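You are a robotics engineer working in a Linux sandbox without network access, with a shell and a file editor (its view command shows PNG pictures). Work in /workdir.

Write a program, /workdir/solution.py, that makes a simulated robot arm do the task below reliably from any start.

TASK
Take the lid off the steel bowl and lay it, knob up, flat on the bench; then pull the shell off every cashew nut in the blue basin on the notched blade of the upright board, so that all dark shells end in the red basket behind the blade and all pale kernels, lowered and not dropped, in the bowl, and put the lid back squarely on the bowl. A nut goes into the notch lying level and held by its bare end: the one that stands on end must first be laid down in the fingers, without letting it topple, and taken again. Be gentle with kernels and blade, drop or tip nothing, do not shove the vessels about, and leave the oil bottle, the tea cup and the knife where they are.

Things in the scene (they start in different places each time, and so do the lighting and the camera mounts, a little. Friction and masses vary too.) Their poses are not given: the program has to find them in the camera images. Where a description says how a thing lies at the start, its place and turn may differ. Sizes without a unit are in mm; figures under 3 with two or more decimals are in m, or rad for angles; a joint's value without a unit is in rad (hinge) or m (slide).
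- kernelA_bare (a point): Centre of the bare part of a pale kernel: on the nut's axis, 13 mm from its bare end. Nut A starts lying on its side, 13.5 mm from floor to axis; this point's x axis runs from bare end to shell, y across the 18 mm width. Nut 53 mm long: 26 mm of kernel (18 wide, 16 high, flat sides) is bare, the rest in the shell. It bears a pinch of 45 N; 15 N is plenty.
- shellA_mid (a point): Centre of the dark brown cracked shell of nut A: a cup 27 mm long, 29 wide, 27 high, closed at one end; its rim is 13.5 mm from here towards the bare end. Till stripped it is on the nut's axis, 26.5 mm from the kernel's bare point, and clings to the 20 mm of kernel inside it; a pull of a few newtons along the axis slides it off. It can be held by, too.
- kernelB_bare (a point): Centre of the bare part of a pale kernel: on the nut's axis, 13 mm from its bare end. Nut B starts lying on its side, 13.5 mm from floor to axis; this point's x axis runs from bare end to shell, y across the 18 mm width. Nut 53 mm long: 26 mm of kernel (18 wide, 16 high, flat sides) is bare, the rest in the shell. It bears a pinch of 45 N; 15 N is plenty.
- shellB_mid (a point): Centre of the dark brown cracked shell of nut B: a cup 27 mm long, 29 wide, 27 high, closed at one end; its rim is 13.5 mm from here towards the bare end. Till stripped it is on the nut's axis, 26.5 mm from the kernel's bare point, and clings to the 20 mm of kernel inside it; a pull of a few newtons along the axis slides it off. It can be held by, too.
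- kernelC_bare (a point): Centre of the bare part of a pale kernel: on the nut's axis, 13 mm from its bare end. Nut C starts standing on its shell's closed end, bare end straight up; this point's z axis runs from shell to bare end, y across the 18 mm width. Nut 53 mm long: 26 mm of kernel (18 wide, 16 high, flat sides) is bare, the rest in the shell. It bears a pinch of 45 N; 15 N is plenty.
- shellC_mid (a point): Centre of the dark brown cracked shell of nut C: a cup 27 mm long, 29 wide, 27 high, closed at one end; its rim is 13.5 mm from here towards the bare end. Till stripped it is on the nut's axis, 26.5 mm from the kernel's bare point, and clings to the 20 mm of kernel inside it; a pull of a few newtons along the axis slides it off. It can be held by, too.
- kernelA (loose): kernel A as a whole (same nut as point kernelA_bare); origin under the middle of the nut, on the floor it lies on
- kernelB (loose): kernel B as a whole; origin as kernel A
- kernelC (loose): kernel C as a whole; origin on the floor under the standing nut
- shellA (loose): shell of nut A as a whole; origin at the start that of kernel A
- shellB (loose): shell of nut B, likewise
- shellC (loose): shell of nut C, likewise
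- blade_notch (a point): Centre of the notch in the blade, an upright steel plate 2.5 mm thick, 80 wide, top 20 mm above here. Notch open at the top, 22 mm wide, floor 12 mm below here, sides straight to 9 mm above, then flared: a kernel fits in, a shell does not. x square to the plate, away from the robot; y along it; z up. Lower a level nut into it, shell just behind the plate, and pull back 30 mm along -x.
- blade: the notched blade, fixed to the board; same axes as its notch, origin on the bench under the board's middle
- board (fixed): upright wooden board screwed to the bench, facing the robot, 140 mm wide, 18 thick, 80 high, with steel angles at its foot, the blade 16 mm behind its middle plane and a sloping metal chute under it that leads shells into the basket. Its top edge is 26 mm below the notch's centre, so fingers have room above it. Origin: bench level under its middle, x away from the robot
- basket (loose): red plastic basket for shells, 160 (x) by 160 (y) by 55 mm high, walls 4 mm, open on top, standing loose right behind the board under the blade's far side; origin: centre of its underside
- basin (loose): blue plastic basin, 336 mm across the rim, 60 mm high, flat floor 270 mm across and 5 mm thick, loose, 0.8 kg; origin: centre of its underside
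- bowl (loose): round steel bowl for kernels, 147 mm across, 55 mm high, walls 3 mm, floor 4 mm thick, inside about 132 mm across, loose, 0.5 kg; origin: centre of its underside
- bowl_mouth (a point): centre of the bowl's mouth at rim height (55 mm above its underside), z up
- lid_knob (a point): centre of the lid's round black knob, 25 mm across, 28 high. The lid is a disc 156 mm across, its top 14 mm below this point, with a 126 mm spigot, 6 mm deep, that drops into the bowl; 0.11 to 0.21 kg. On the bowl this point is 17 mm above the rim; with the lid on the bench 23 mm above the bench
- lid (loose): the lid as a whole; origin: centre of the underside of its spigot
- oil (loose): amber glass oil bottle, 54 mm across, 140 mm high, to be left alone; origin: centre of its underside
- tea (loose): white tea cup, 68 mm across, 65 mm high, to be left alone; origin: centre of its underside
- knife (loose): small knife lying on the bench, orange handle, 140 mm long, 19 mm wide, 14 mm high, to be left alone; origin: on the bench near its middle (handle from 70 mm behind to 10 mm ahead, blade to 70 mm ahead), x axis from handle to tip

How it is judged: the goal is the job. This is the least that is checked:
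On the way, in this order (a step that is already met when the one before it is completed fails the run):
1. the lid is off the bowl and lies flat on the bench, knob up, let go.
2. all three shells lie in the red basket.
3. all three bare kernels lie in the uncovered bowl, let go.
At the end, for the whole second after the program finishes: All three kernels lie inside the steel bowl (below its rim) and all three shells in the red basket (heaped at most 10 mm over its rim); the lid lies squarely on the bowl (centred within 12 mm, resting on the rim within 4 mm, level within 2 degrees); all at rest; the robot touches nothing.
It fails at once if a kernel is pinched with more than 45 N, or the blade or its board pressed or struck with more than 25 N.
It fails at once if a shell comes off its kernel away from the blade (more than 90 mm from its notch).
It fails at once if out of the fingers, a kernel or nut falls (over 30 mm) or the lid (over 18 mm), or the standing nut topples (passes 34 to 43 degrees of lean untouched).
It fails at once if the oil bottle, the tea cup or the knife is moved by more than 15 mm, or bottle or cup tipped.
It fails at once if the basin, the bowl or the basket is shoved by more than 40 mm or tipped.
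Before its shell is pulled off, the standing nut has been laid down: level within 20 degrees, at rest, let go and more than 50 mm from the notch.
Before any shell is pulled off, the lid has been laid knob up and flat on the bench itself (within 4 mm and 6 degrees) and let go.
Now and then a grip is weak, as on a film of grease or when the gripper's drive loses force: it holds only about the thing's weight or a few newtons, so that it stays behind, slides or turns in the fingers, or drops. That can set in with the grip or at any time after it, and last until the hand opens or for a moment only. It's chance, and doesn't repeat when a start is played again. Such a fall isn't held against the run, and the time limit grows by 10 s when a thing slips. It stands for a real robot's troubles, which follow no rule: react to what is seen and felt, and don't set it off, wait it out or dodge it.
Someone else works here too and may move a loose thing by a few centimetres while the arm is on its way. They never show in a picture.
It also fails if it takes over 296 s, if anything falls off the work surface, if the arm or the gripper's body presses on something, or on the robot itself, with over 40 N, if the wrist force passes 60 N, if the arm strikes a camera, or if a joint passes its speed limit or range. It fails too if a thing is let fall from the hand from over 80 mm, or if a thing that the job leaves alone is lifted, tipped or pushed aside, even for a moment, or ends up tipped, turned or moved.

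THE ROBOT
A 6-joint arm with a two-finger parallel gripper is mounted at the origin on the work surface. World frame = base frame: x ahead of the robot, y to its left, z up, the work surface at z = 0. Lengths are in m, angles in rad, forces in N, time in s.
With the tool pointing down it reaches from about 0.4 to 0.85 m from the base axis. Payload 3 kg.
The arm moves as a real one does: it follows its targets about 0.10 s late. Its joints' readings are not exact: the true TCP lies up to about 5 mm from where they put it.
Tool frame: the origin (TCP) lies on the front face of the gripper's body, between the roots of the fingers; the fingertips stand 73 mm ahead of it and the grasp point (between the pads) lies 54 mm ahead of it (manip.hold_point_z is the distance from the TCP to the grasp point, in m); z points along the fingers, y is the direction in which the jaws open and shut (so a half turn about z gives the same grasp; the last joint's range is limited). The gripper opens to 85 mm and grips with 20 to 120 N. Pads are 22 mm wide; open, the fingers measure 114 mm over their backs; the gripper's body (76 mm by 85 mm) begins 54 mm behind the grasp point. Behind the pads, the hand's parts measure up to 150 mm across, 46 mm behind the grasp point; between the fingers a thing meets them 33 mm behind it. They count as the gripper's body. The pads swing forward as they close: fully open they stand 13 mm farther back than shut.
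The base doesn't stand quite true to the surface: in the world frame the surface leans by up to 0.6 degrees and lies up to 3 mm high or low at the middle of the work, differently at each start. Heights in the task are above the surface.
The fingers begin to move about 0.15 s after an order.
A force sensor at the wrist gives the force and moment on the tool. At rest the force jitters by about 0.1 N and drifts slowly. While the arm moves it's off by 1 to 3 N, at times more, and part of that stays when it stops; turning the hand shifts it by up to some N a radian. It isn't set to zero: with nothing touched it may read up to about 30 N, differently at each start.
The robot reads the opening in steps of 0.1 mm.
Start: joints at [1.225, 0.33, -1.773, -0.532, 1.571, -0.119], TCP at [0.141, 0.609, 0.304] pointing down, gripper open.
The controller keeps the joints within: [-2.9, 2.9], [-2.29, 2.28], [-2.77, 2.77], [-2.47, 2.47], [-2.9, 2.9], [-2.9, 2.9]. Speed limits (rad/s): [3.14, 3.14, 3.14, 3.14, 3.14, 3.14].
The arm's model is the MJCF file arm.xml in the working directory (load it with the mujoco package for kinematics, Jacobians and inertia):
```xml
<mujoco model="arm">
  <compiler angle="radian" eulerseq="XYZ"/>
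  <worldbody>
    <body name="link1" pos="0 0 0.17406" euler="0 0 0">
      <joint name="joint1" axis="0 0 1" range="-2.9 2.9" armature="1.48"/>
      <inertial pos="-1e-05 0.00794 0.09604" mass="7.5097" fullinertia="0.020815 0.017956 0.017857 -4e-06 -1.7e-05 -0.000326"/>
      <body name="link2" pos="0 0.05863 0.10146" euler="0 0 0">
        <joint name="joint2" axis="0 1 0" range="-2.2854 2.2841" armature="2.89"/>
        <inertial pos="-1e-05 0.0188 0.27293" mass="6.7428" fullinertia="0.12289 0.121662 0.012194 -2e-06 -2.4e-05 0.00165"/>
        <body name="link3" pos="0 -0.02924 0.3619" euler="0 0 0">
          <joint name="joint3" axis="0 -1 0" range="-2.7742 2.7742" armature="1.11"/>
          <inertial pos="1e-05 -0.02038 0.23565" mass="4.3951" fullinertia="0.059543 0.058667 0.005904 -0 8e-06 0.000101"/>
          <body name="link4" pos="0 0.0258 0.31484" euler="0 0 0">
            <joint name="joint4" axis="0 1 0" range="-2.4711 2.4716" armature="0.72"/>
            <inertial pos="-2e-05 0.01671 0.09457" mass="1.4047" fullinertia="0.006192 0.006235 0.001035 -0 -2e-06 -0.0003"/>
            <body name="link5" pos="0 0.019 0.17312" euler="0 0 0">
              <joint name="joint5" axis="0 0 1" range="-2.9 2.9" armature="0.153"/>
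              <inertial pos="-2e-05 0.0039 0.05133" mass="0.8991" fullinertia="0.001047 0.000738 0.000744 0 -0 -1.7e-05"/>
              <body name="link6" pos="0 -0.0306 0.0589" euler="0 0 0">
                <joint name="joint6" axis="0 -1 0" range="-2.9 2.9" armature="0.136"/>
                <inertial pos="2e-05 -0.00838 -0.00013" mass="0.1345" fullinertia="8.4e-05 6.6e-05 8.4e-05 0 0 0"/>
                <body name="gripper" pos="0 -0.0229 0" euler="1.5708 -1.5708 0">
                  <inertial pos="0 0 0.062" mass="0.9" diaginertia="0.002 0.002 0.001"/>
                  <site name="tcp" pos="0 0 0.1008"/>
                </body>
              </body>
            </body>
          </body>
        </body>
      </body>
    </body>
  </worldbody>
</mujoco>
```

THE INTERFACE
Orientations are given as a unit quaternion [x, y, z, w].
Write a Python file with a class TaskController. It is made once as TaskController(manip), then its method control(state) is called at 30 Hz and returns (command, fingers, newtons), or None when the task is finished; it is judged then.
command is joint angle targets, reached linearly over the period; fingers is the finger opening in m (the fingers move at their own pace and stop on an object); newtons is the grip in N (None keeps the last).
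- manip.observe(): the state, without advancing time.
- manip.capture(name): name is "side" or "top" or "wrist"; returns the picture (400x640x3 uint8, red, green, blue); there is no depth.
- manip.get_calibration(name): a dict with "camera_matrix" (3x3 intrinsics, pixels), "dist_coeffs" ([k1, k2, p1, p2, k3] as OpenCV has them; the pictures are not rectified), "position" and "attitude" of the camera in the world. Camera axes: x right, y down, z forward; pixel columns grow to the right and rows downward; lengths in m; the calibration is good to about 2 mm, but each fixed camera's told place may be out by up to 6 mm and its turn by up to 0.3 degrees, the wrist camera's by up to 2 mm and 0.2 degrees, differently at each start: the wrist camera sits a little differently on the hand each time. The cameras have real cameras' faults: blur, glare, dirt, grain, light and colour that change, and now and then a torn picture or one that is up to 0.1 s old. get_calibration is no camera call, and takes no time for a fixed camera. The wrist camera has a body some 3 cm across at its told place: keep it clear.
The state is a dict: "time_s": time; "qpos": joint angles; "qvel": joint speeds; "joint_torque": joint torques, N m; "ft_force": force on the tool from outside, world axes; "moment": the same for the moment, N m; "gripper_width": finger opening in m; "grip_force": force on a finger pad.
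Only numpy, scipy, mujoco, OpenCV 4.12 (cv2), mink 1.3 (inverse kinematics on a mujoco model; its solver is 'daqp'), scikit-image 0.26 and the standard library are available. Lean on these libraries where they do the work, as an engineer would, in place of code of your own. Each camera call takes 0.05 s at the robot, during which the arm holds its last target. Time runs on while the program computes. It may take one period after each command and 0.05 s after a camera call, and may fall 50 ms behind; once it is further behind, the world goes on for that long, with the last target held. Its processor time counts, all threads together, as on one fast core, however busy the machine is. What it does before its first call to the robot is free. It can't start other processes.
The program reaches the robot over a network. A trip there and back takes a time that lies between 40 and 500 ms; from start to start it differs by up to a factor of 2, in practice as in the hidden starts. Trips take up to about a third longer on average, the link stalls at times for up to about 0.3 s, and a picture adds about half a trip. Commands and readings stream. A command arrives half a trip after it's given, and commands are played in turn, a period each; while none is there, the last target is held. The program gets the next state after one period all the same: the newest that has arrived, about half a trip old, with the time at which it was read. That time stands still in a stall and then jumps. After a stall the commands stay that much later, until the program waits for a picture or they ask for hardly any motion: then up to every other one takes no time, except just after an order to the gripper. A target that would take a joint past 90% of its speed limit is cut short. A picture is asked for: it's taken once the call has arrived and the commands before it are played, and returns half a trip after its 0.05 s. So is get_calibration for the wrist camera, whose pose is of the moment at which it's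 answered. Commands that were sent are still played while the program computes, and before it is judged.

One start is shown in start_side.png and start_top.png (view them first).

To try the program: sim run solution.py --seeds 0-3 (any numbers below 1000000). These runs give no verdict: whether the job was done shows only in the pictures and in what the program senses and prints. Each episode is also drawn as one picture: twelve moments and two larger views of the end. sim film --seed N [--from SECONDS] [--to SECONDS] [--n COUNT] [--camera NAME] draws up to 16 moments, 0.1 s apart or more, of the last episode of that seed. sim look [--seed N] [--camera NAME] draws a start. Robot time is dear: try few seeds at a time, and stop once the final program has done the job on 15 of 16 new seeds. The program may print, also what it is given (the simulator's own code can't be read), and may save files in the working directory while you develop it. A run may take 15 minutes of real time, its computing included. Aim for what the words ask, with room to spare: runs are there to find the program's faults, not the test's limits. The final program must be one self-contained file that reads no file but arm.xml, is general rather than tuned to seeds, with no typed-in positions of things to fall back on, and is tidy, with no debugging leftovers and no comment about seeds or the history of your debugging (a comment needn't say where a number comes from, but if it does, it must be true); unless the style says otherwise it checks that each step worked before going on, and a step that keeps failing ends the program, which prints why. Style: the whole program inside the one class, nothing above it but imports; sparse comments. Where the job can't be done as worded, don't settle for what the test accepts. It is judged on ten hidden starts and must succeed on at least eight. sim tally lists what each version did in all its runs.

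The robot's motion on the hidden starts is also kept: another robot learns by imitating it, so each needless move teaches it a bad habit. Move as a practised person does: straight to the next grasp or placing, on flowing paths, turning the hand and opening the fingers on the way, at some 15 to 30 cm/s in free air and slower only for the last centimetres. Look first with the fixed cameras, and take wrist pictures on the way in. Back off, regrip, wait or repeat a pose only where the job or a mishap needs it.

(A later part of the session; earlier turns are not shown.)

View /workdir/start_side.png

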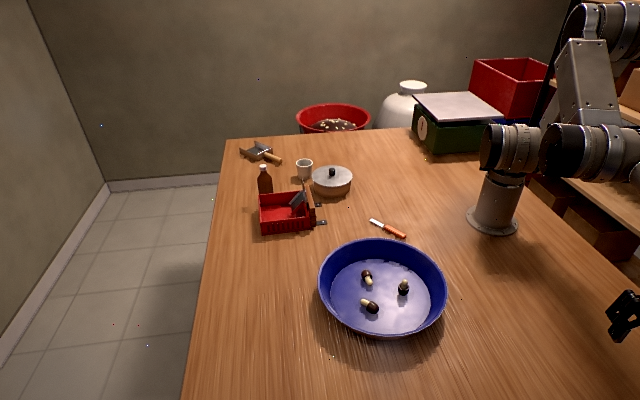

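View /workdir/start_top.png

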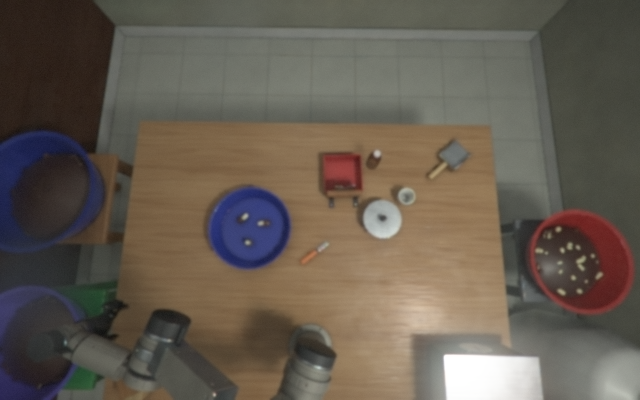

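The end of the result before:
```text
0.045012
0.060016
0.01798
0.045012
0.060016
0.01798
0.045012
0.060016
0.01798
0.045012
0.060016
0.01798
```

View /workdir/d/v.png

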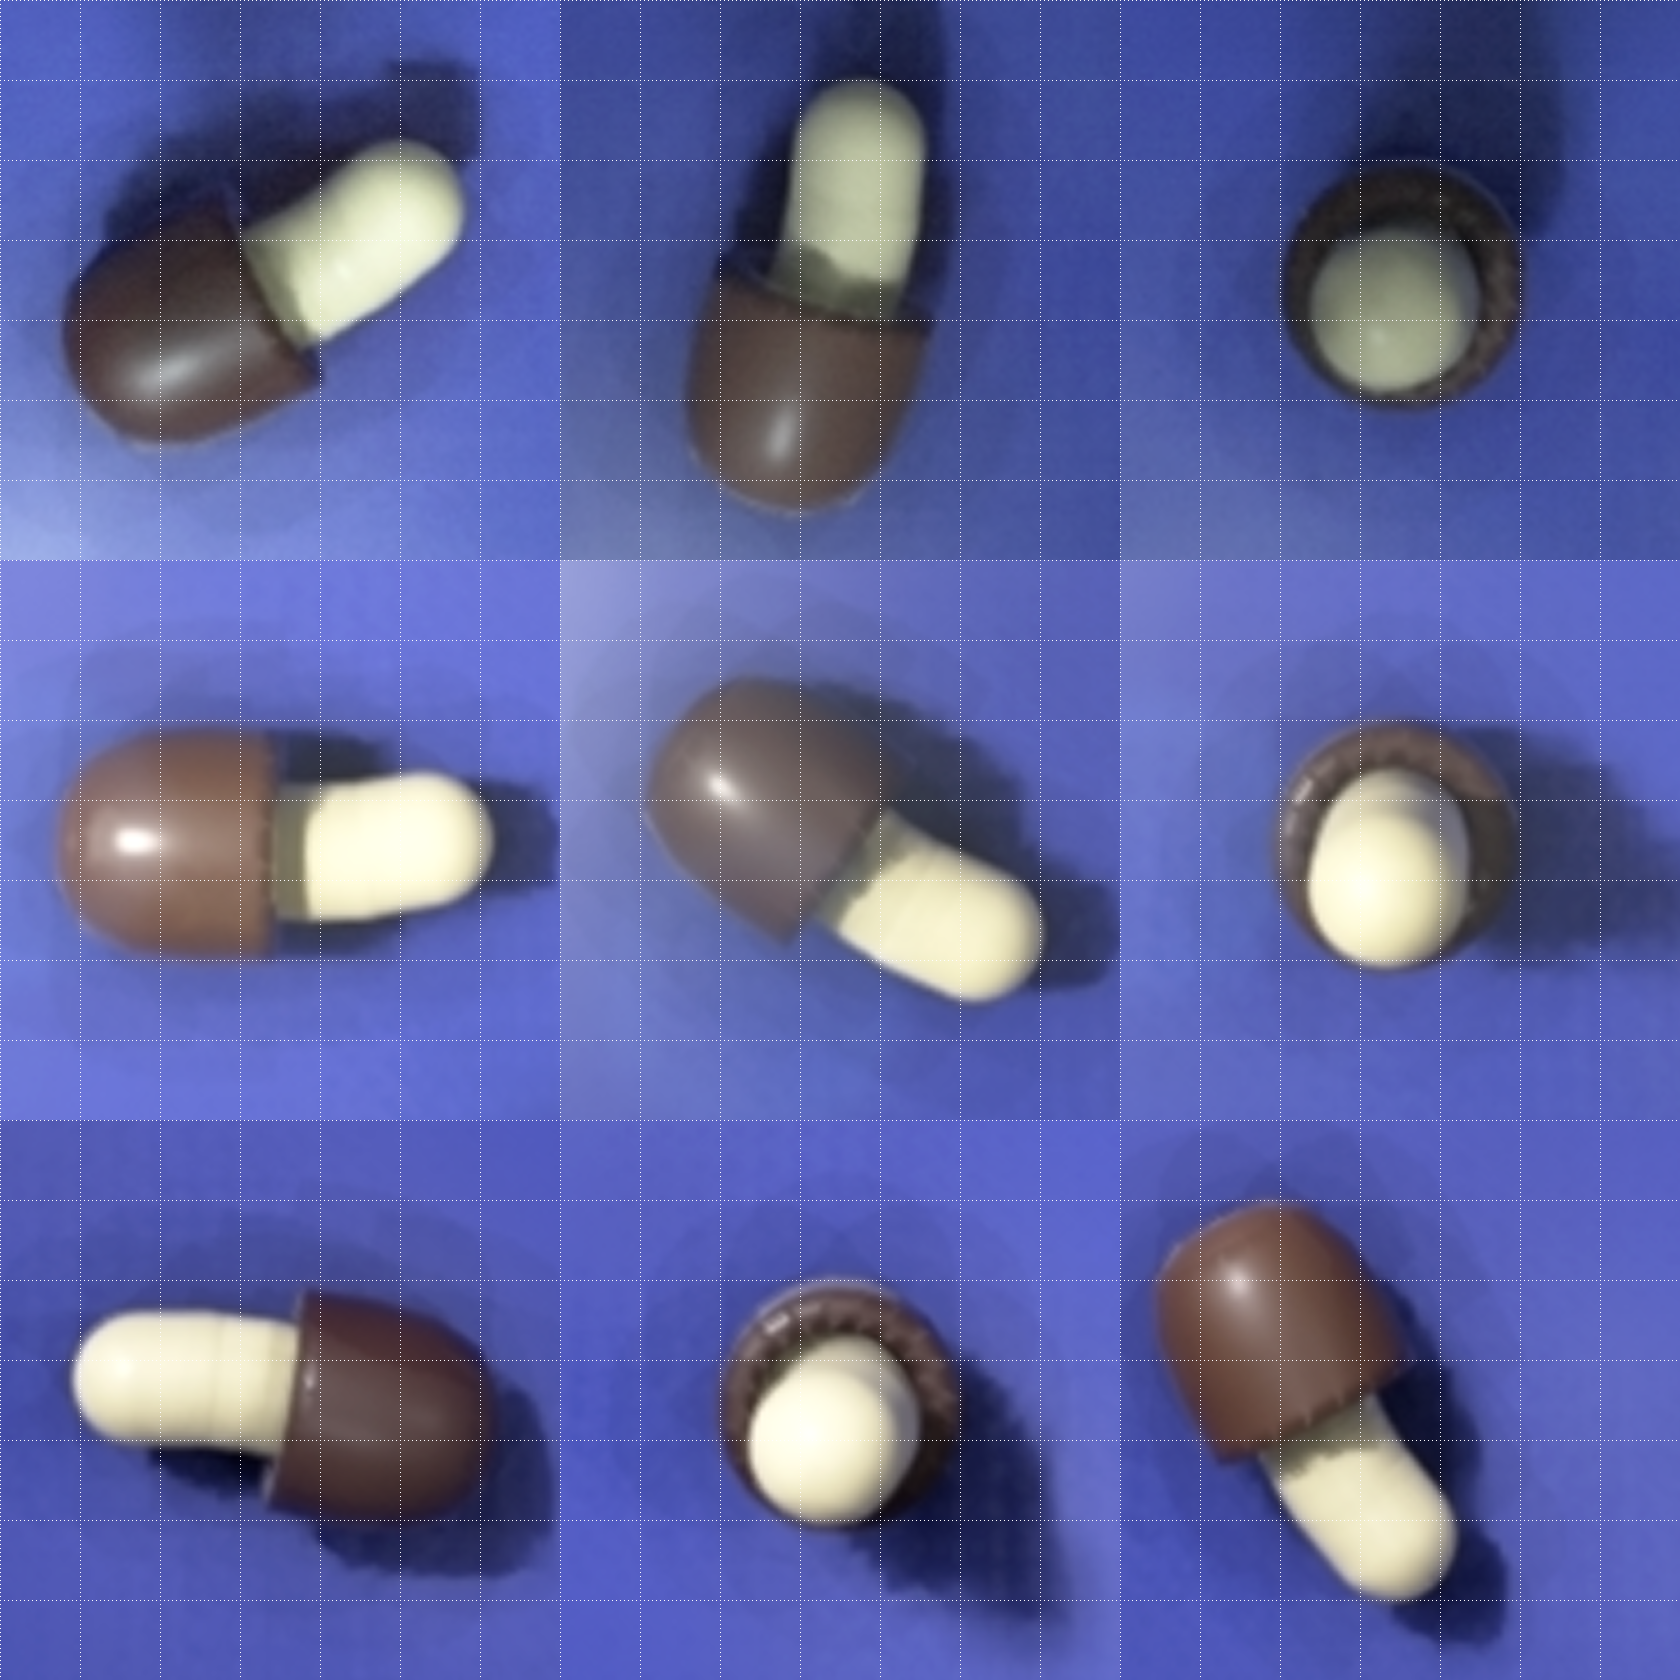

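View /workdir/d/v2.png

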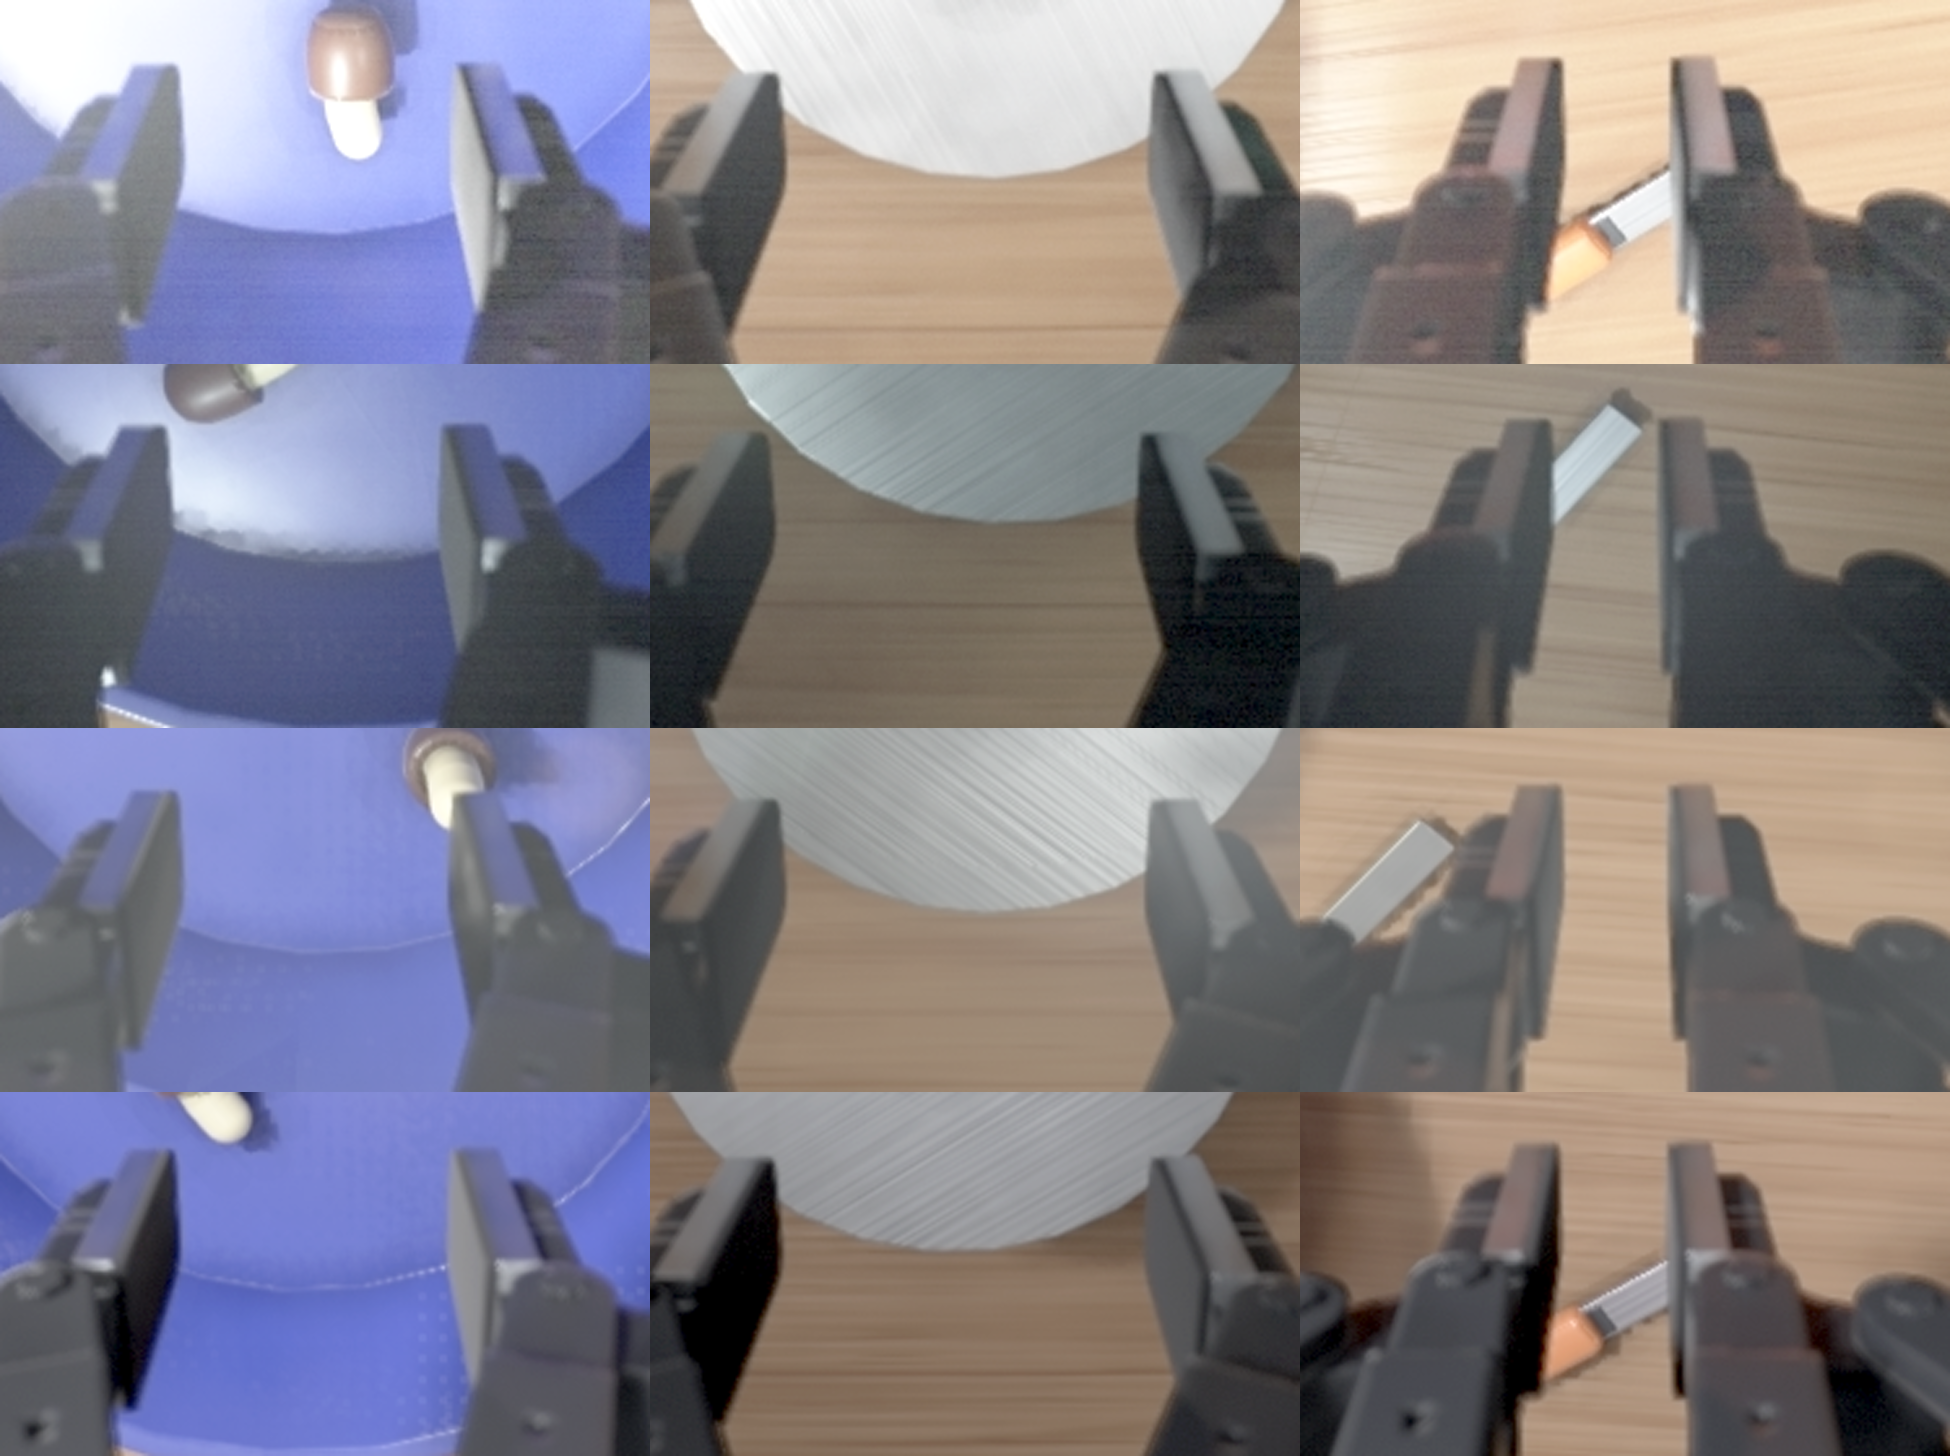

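```bash
cd /workdir; cat > dev/fit1.py <<'E'
from fit0 import *
from scipy.optimize import least_squares
def prep(v):
    if 'raw' not in v:
        v['raw']=cv2.GaussianBlur(v['im'].astype('f4'),(0,0),.7); L=np.log(v['raw']+12)
        v['log']=np.dstack([L[...,0]-L[...,1],L[...,2]-L[...,1],.35*L[...,1]])
    return v
def outline(v,P,parts,step=3.):
    uv=project(v,P).astype('f4'); out=[]; hulls=[]
    for idx,grp in parts:
        h=idx[cv2.convexHull(uv[idx],returnPoints=False)[:,0]]; a,b=h,np.roll(h,-1); e=uv[b]-uv[a]; l=np.hypot(*e.T)+1e-9; c=np.r_[0,np.cumsum(l)]
        s=np.arange(step/2,c[-1],step); k=np.searchsorted(c,s)-1; t=(s-c[k])/l[k]
        out.append((a[k],b[k],t,np.c_[e[k,1],-e[k,0]]/l[k,None])); hulls.append(uv[h])
    R=[]
    for i,(a,b,t,n) in enumerate(out):
        p=uv[a]+t[:,None]*(uv[b]-uv[a]); ok=np.ones(len(p),bool)
        for j,h in enumerate(hulls):
            if j!=i and parts[j][1]<=parts[i][1]:
                ok&=np.array([cv2.pointPolygonTest(h,(float(x),float(y)),True)<(.05 if parts[j][1]==parts[i][1] else -1.5) for x,y in p])
        if not v.get('free'):
            gap=v['w']/2/.15*360-6; du=np.abs(p[:,0]-308)
            ok&=~((du>gap)&(p[:,1]>250+np.maximum(0,du-gap-45)*.5))&(p[:,1]<370)
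        ok&=(p[:,0]>4)&(p[:,0]<635)&(p[:,1]>4)
        R.append((a[ok],b[ok],t[ok],n[ok]))
    return [np.concatenate(z) for z in zip(*R)]
def edges(v,p,n,reach):
    s=np.arange(-reach-2,reach+2.01,.5); q=(p[:,None]+s[None,:,None]*n[:,None]).astype('f4')
    g=[np.linalg.norm((lambda f:f[:,2:]-f[:,:-2])(cv2.remap(v[k],q,None,cv2.INTER_LINEAR)),axis=2) for k in('log','raw')]; s=s[1:-1]
    i=np.argmax(g[0]*np.exp(-.5*(s/reach*1.3)**2),1); st=g[0][np.arange(len(p)),i]
    w=g[1]**3*np.exp(-.5*((s[None]-s[i][:,None])/1.5)**2)+1e-9
    return (w*s).sum(1)/w.sum(1),st
def fit(vs,shape,x,sig,reaches=(8,5,3,2,2),draw=None):
    x0=np.array(x,float); x=x0.copy(); sig=np.array(sig,float)
    for reach in reaches:
        obs=[]
        for k,v in enumerate(vs):
            prep(v); P,parts=shape(x,k); a,b,t,n=outline(v,P,parts); p=project(v,P[a]+t[:,None]*(P[b]-P[a])); d,st=edges(v,p,n,reach)
            obs.append((a,b,t,n,p+d[:,None]*n,np.clip(st/.06,0,1)))
        def res(u,w=True):
            r=[]
            for k,(v,(a,b,t,n,p,wt)) in enumerate(zip(vs,obs)):
                P,_=shape(x0+u*sig,k); r.append((wt if w else 1)*((project(v,P[a]+t[:,None]*(P[b]-P[a]))-p)*n).sum(1))
            return np.concatenate(r+[u*.7]) if w else np.concatenate(r)
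        u=least_squares(res,(x-x0)/sig,loss='cauchy',f_scale=reach/4,diff_step=None,max_nfev=8).x; x=x0+u*sig
    r=res(u,False)
    if draw is not None:
        for k,(v,o) in enumerate(zip(vs,obs)):
            P,_=shape(x,k); a,b,t=o[:3]; p=project(v,P[a]+t[:,None]*(P[b]-P[a])); c=(p.min(0)+p.max(0))/2; f=min(6,440/np.ptp(p,axis=0).max())
            im=cv2.warpAffine(v['im'],np.array([[f,0,240-f*c[0]],[0,f,240-f*c[1]]]),(480,480),flags=cv2.INTER_CUBIC)
            for pp,col in((o[4],(255,0,0)),(p,(0,255,0))):
                for z in (pp-c)*f+240: cv2.circle(im,tuple(int(round(w)) for w in z),1,col,-1)
            draw.append(im)
    return x,np.mean(abs(r)<.7),np.median(abs(r))
def sheet(ims,n=4,f='d/v.png'):
    ims=list(ims)
    while len(ims)%n: ims.append(ims[0]*0)
    cv2.imwrite(f,np.vstack([np.hstack(ims[i:i+n]) for i in range(0,len(ims),n)])[...,::-1])
A=np.linspace(0,2*np.pi,36,endpoint=False)
def ring(x,r,y=0): return np.c_[0*A+x,y+r*np.cos(A),r*np.sin(A)]
def ball(x,y,r): return np.vstack([ring(x+r*np.cos(a),r*np.sin(a),y) for a in np.linspace(0.05,np.pi-.05,15)])
def pack(cl,grp):
    o=np.cumsum([0]+[len(c) for c in cl]); return np.vstack(cl),[(np.arange(o[i],o[i+1]),g) for i,g in enumerate(grp)]
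G0=np.array([8.5,-.3,8.5,19,1.5,8.3,1.5,8.2,26,13.8,14.4,13.8,11.5,7,53.5])
def nut(g,kf):
    sh=np.vstack([ring(x,r) for x,r in zip([g[8],33,40,47,52,g[14]],[*g[9:14],2])])
    k1=np.vstack([ball(*g[:3]),ring(g[3],g[5],g[4])]); k2=np.vstack([ring(g[3],g[5],g[4]),ring(g[8],g[7],g[6])])
    P,parts=pack([k1,k2,sh],[0,0,1] if kf else [1,1,0]); return (P-[26,0,0])/1000,parts
def put(P,x): return P@Rotation.from_euler('ZYX',x[3:6]).as_matrix().T+x[:3]
if __name__=='__main__':
    L=[(0,'nut0',335,160,-1.65),(0,'nut1',312,147,0),(1,'nut0',302,166,2.1),(1,'nut1',309,173,2.9),(2,'nut0',297,161,1.57),(2,'nut1',293,140,.95),(3,'nut0',335,167,-1.72),(3,'nut2',315,140,.5)]
    dr=[];GG=[]
    for s,k,u,w,yaw in L:
        vs=[Vs[s][k],Vs[s]['basin']]; p=hit(vs[0],[u,w],.02)
        def shape(x,k):
            kf=(vs[k]['p']-x[:3])[:2]@[np.cos(x[3]),np.sin(x[3])]<0
            P,parts=nut(x[6:],kf); return put(P,x),parts
        x,a,b=fit(vs[:1],shape,[*p,yaw,0,0,*G0],[.01,.01,.001,.3,.001,.001]+[.001]*15)
        x,a,b=fit(vs,shape,x,[.01,.01,.005,.3,.001,.001]+[1]*8+[.001]+[1]*6,(5,3,2,2),dr); print(s,x[:3]*1000,x[3],x[6:],a,b); GG.append(x[6:])
    print(np.median(GG,0)); sheet(dr)
E
cd dev; sed -i "s#open(f'd/#open(f'/workdir/d/#" fit0.py; cd ..; time PYTHONPATH=dev python dev/fit1.py
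```

View /workdir/d/v.png

```text
Traceback (most recent call last):
  File "/workdir/dev/fit1.py", line 1, in <module>
    from fit0 import *
  File "/workdir/dev/fit0.py", line 2, in <module>
    from base import *
  File "/workdir/dev/base.py", line 1, in <module>
    import cv2
ModuleNotFoundError: No module named 'cv2'

real	0m0.047s
user	0m0.042s
sys	0m0.004s
```

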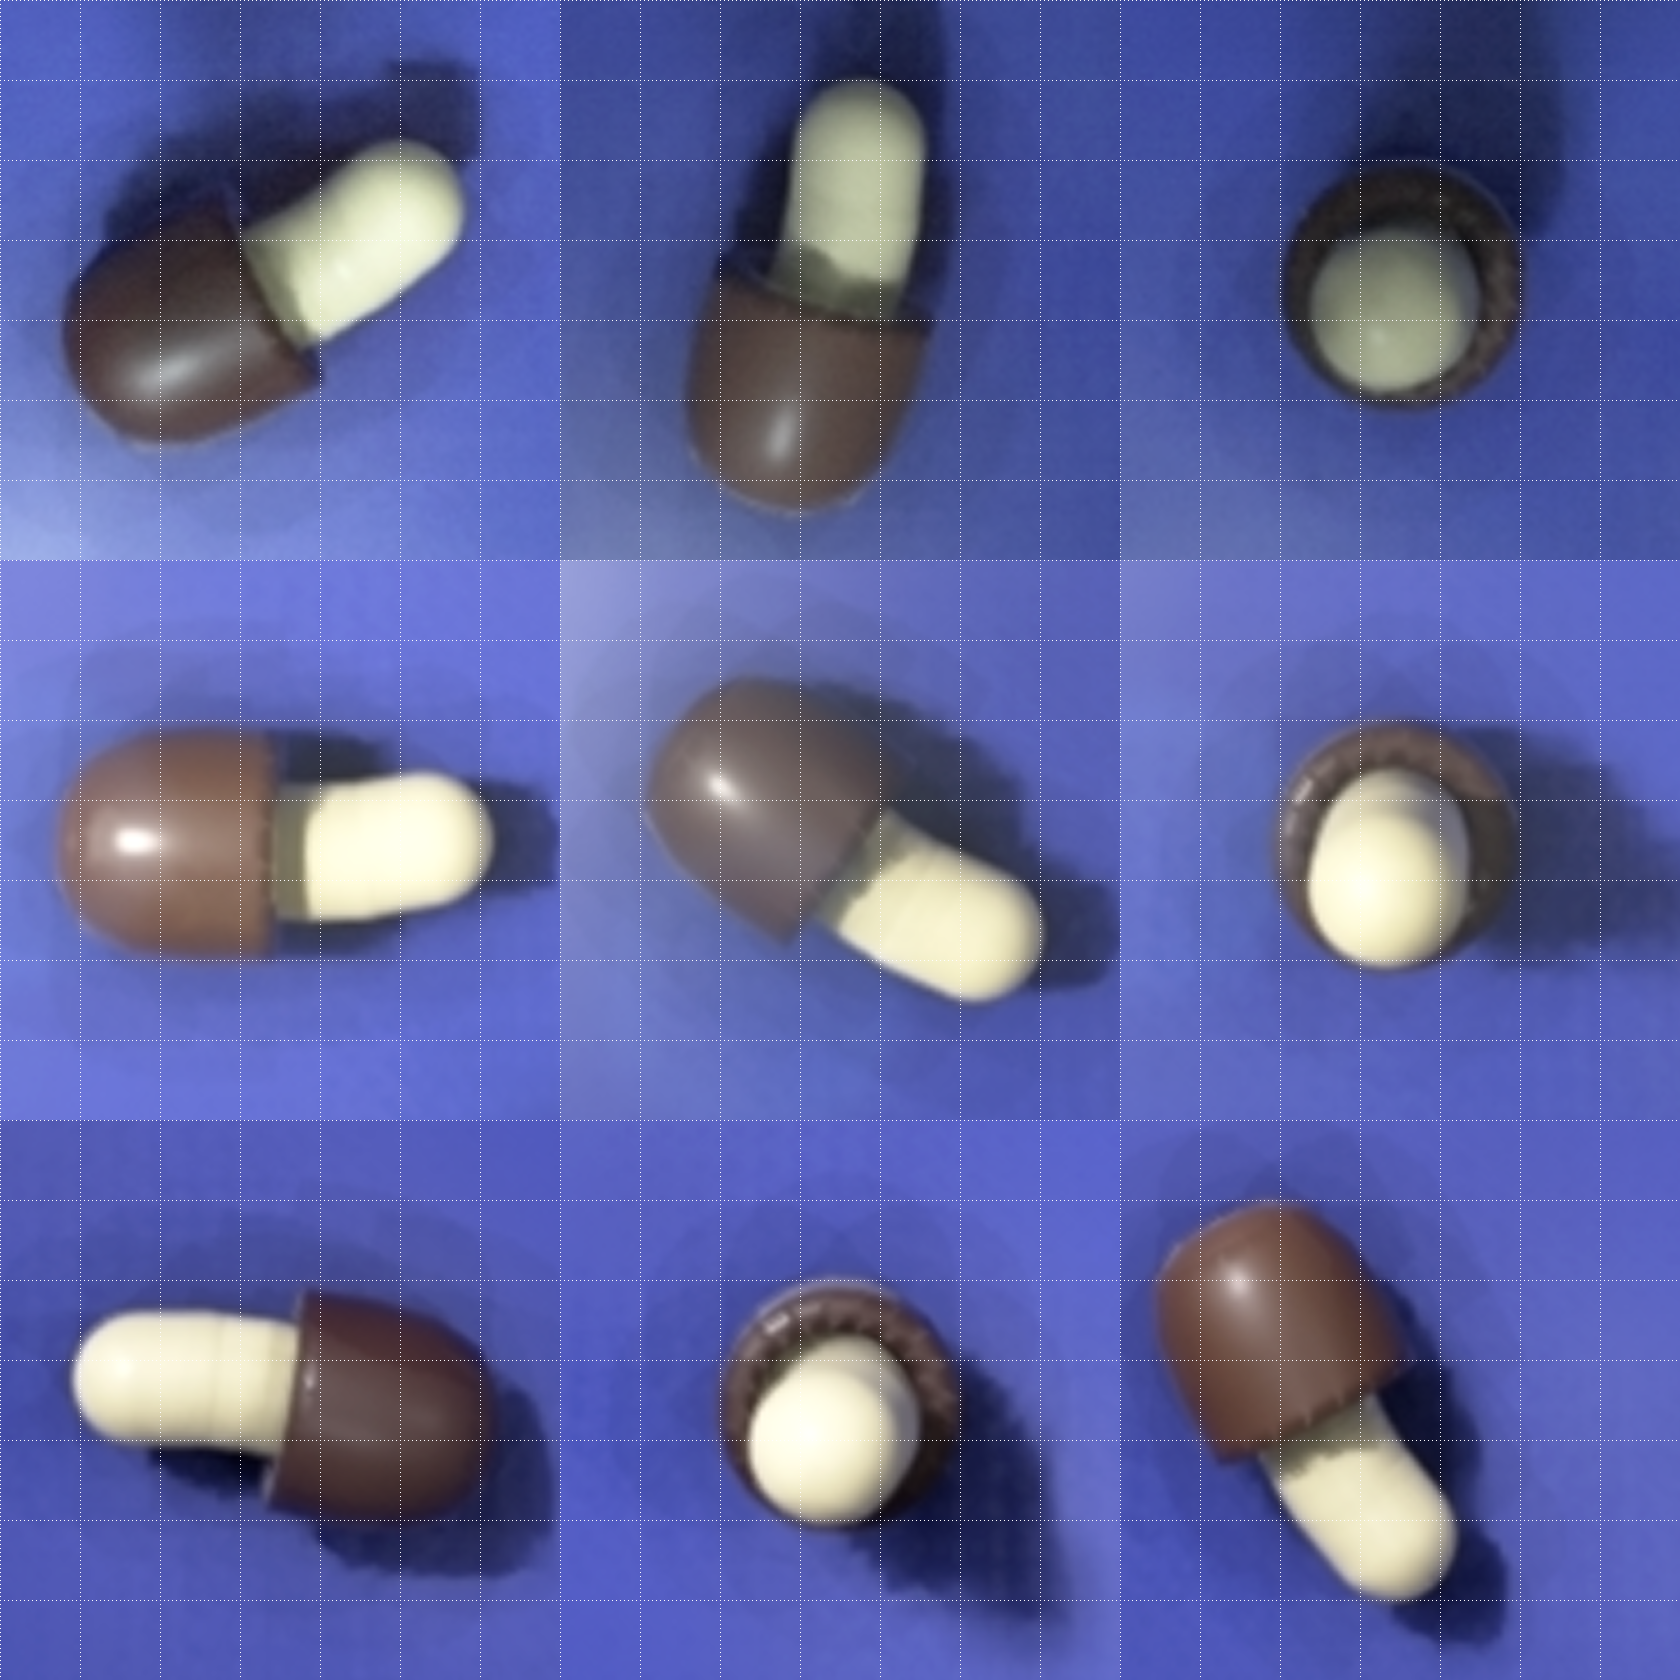

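```bash
cd /workdir; time python dev/fit1.py
```

View /workdir/d/v.png

```text
0 [558.85 259.3   23.42] -1.6476629064911144 [ 7.1  -1.08  8.23 19.03  1.31  8.35  0.99  8.01 26.   13.72 13.67 13.18 11.24  5.29 52.71] 0.7777777777777778 0.2755718847912939
0 [459.64 310.81  24.95] 0.06025551561685695 [ 7.85 -1.22  8.29 18.9   0.61  8.43  0.9   8.43 26.   13.05 13.51 13.17 11.1   6.23 52.34] 0.9 0.2622728802762408
1 [465.29 352.87  12.8 ] 2.043905002329054 [ 7.44 -0.91  8.42 18.96  1.29  8.14  0.91  8.32 26.   14.25 14.18 14.11 12.39  7.39 53.9 ] 0.8181818181818182 0.23412954768102456
1 [573.36 346.63  23.06] 2.862854493048093 [ 7.8  -0.7   7.93 18.96  1.02  7.99  0.98  8.08 26.   13.66 14.03 13.52 11.22  4.61 52.86] 0.8209876543209876 0.2686787895927656
2 [562.43 313.61  15.13] 1.5648661422228383 [ 6.43 -0.39  8.25 18.82  1.39  8.47  1.03  8.18 26.   14.11 14.45 14.06 11.9   6.02 53.5 ] 0.9050632911392406 0.21419612336814686
2 [627.26 223.63  20.72] 0.942297646627694 [ 8.3  -0.99  8.14 18.63  0.95  8.07  0.97  7.92 26.   13.5  14.12 14.07 11.93  7.61 53.07] 0.901840490797546 0.18507149492215524
3 [446.35 167.47  13.22] -1.7131194148008433 [ 6.81  0.06  8.21 18.82  1.31  8.38  1.07  8.24 26.   13.97 14.11 13.49 11.7   6.53 52.48] 0.9290322580645162 0.205259548193555
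3 [411.17 258.81  14.29] 0.44948180987518493 [ 4.35 -2.16  7.84 19.53 -1.06 13.04 -0.62 12.49 26.   13.6  17.31 15.15 10.48  8.15 57.66] 0.5783132530120482 0.5629390603321481
[ 7.27 -0.95  8.22 18.93  1.15  8.36  0.97  8.21 26.   13.69 14.11 13.79 11.47  6.38 52.96]

real	0m9.371s
user	0m9.374s
sys	0m0.217s
```

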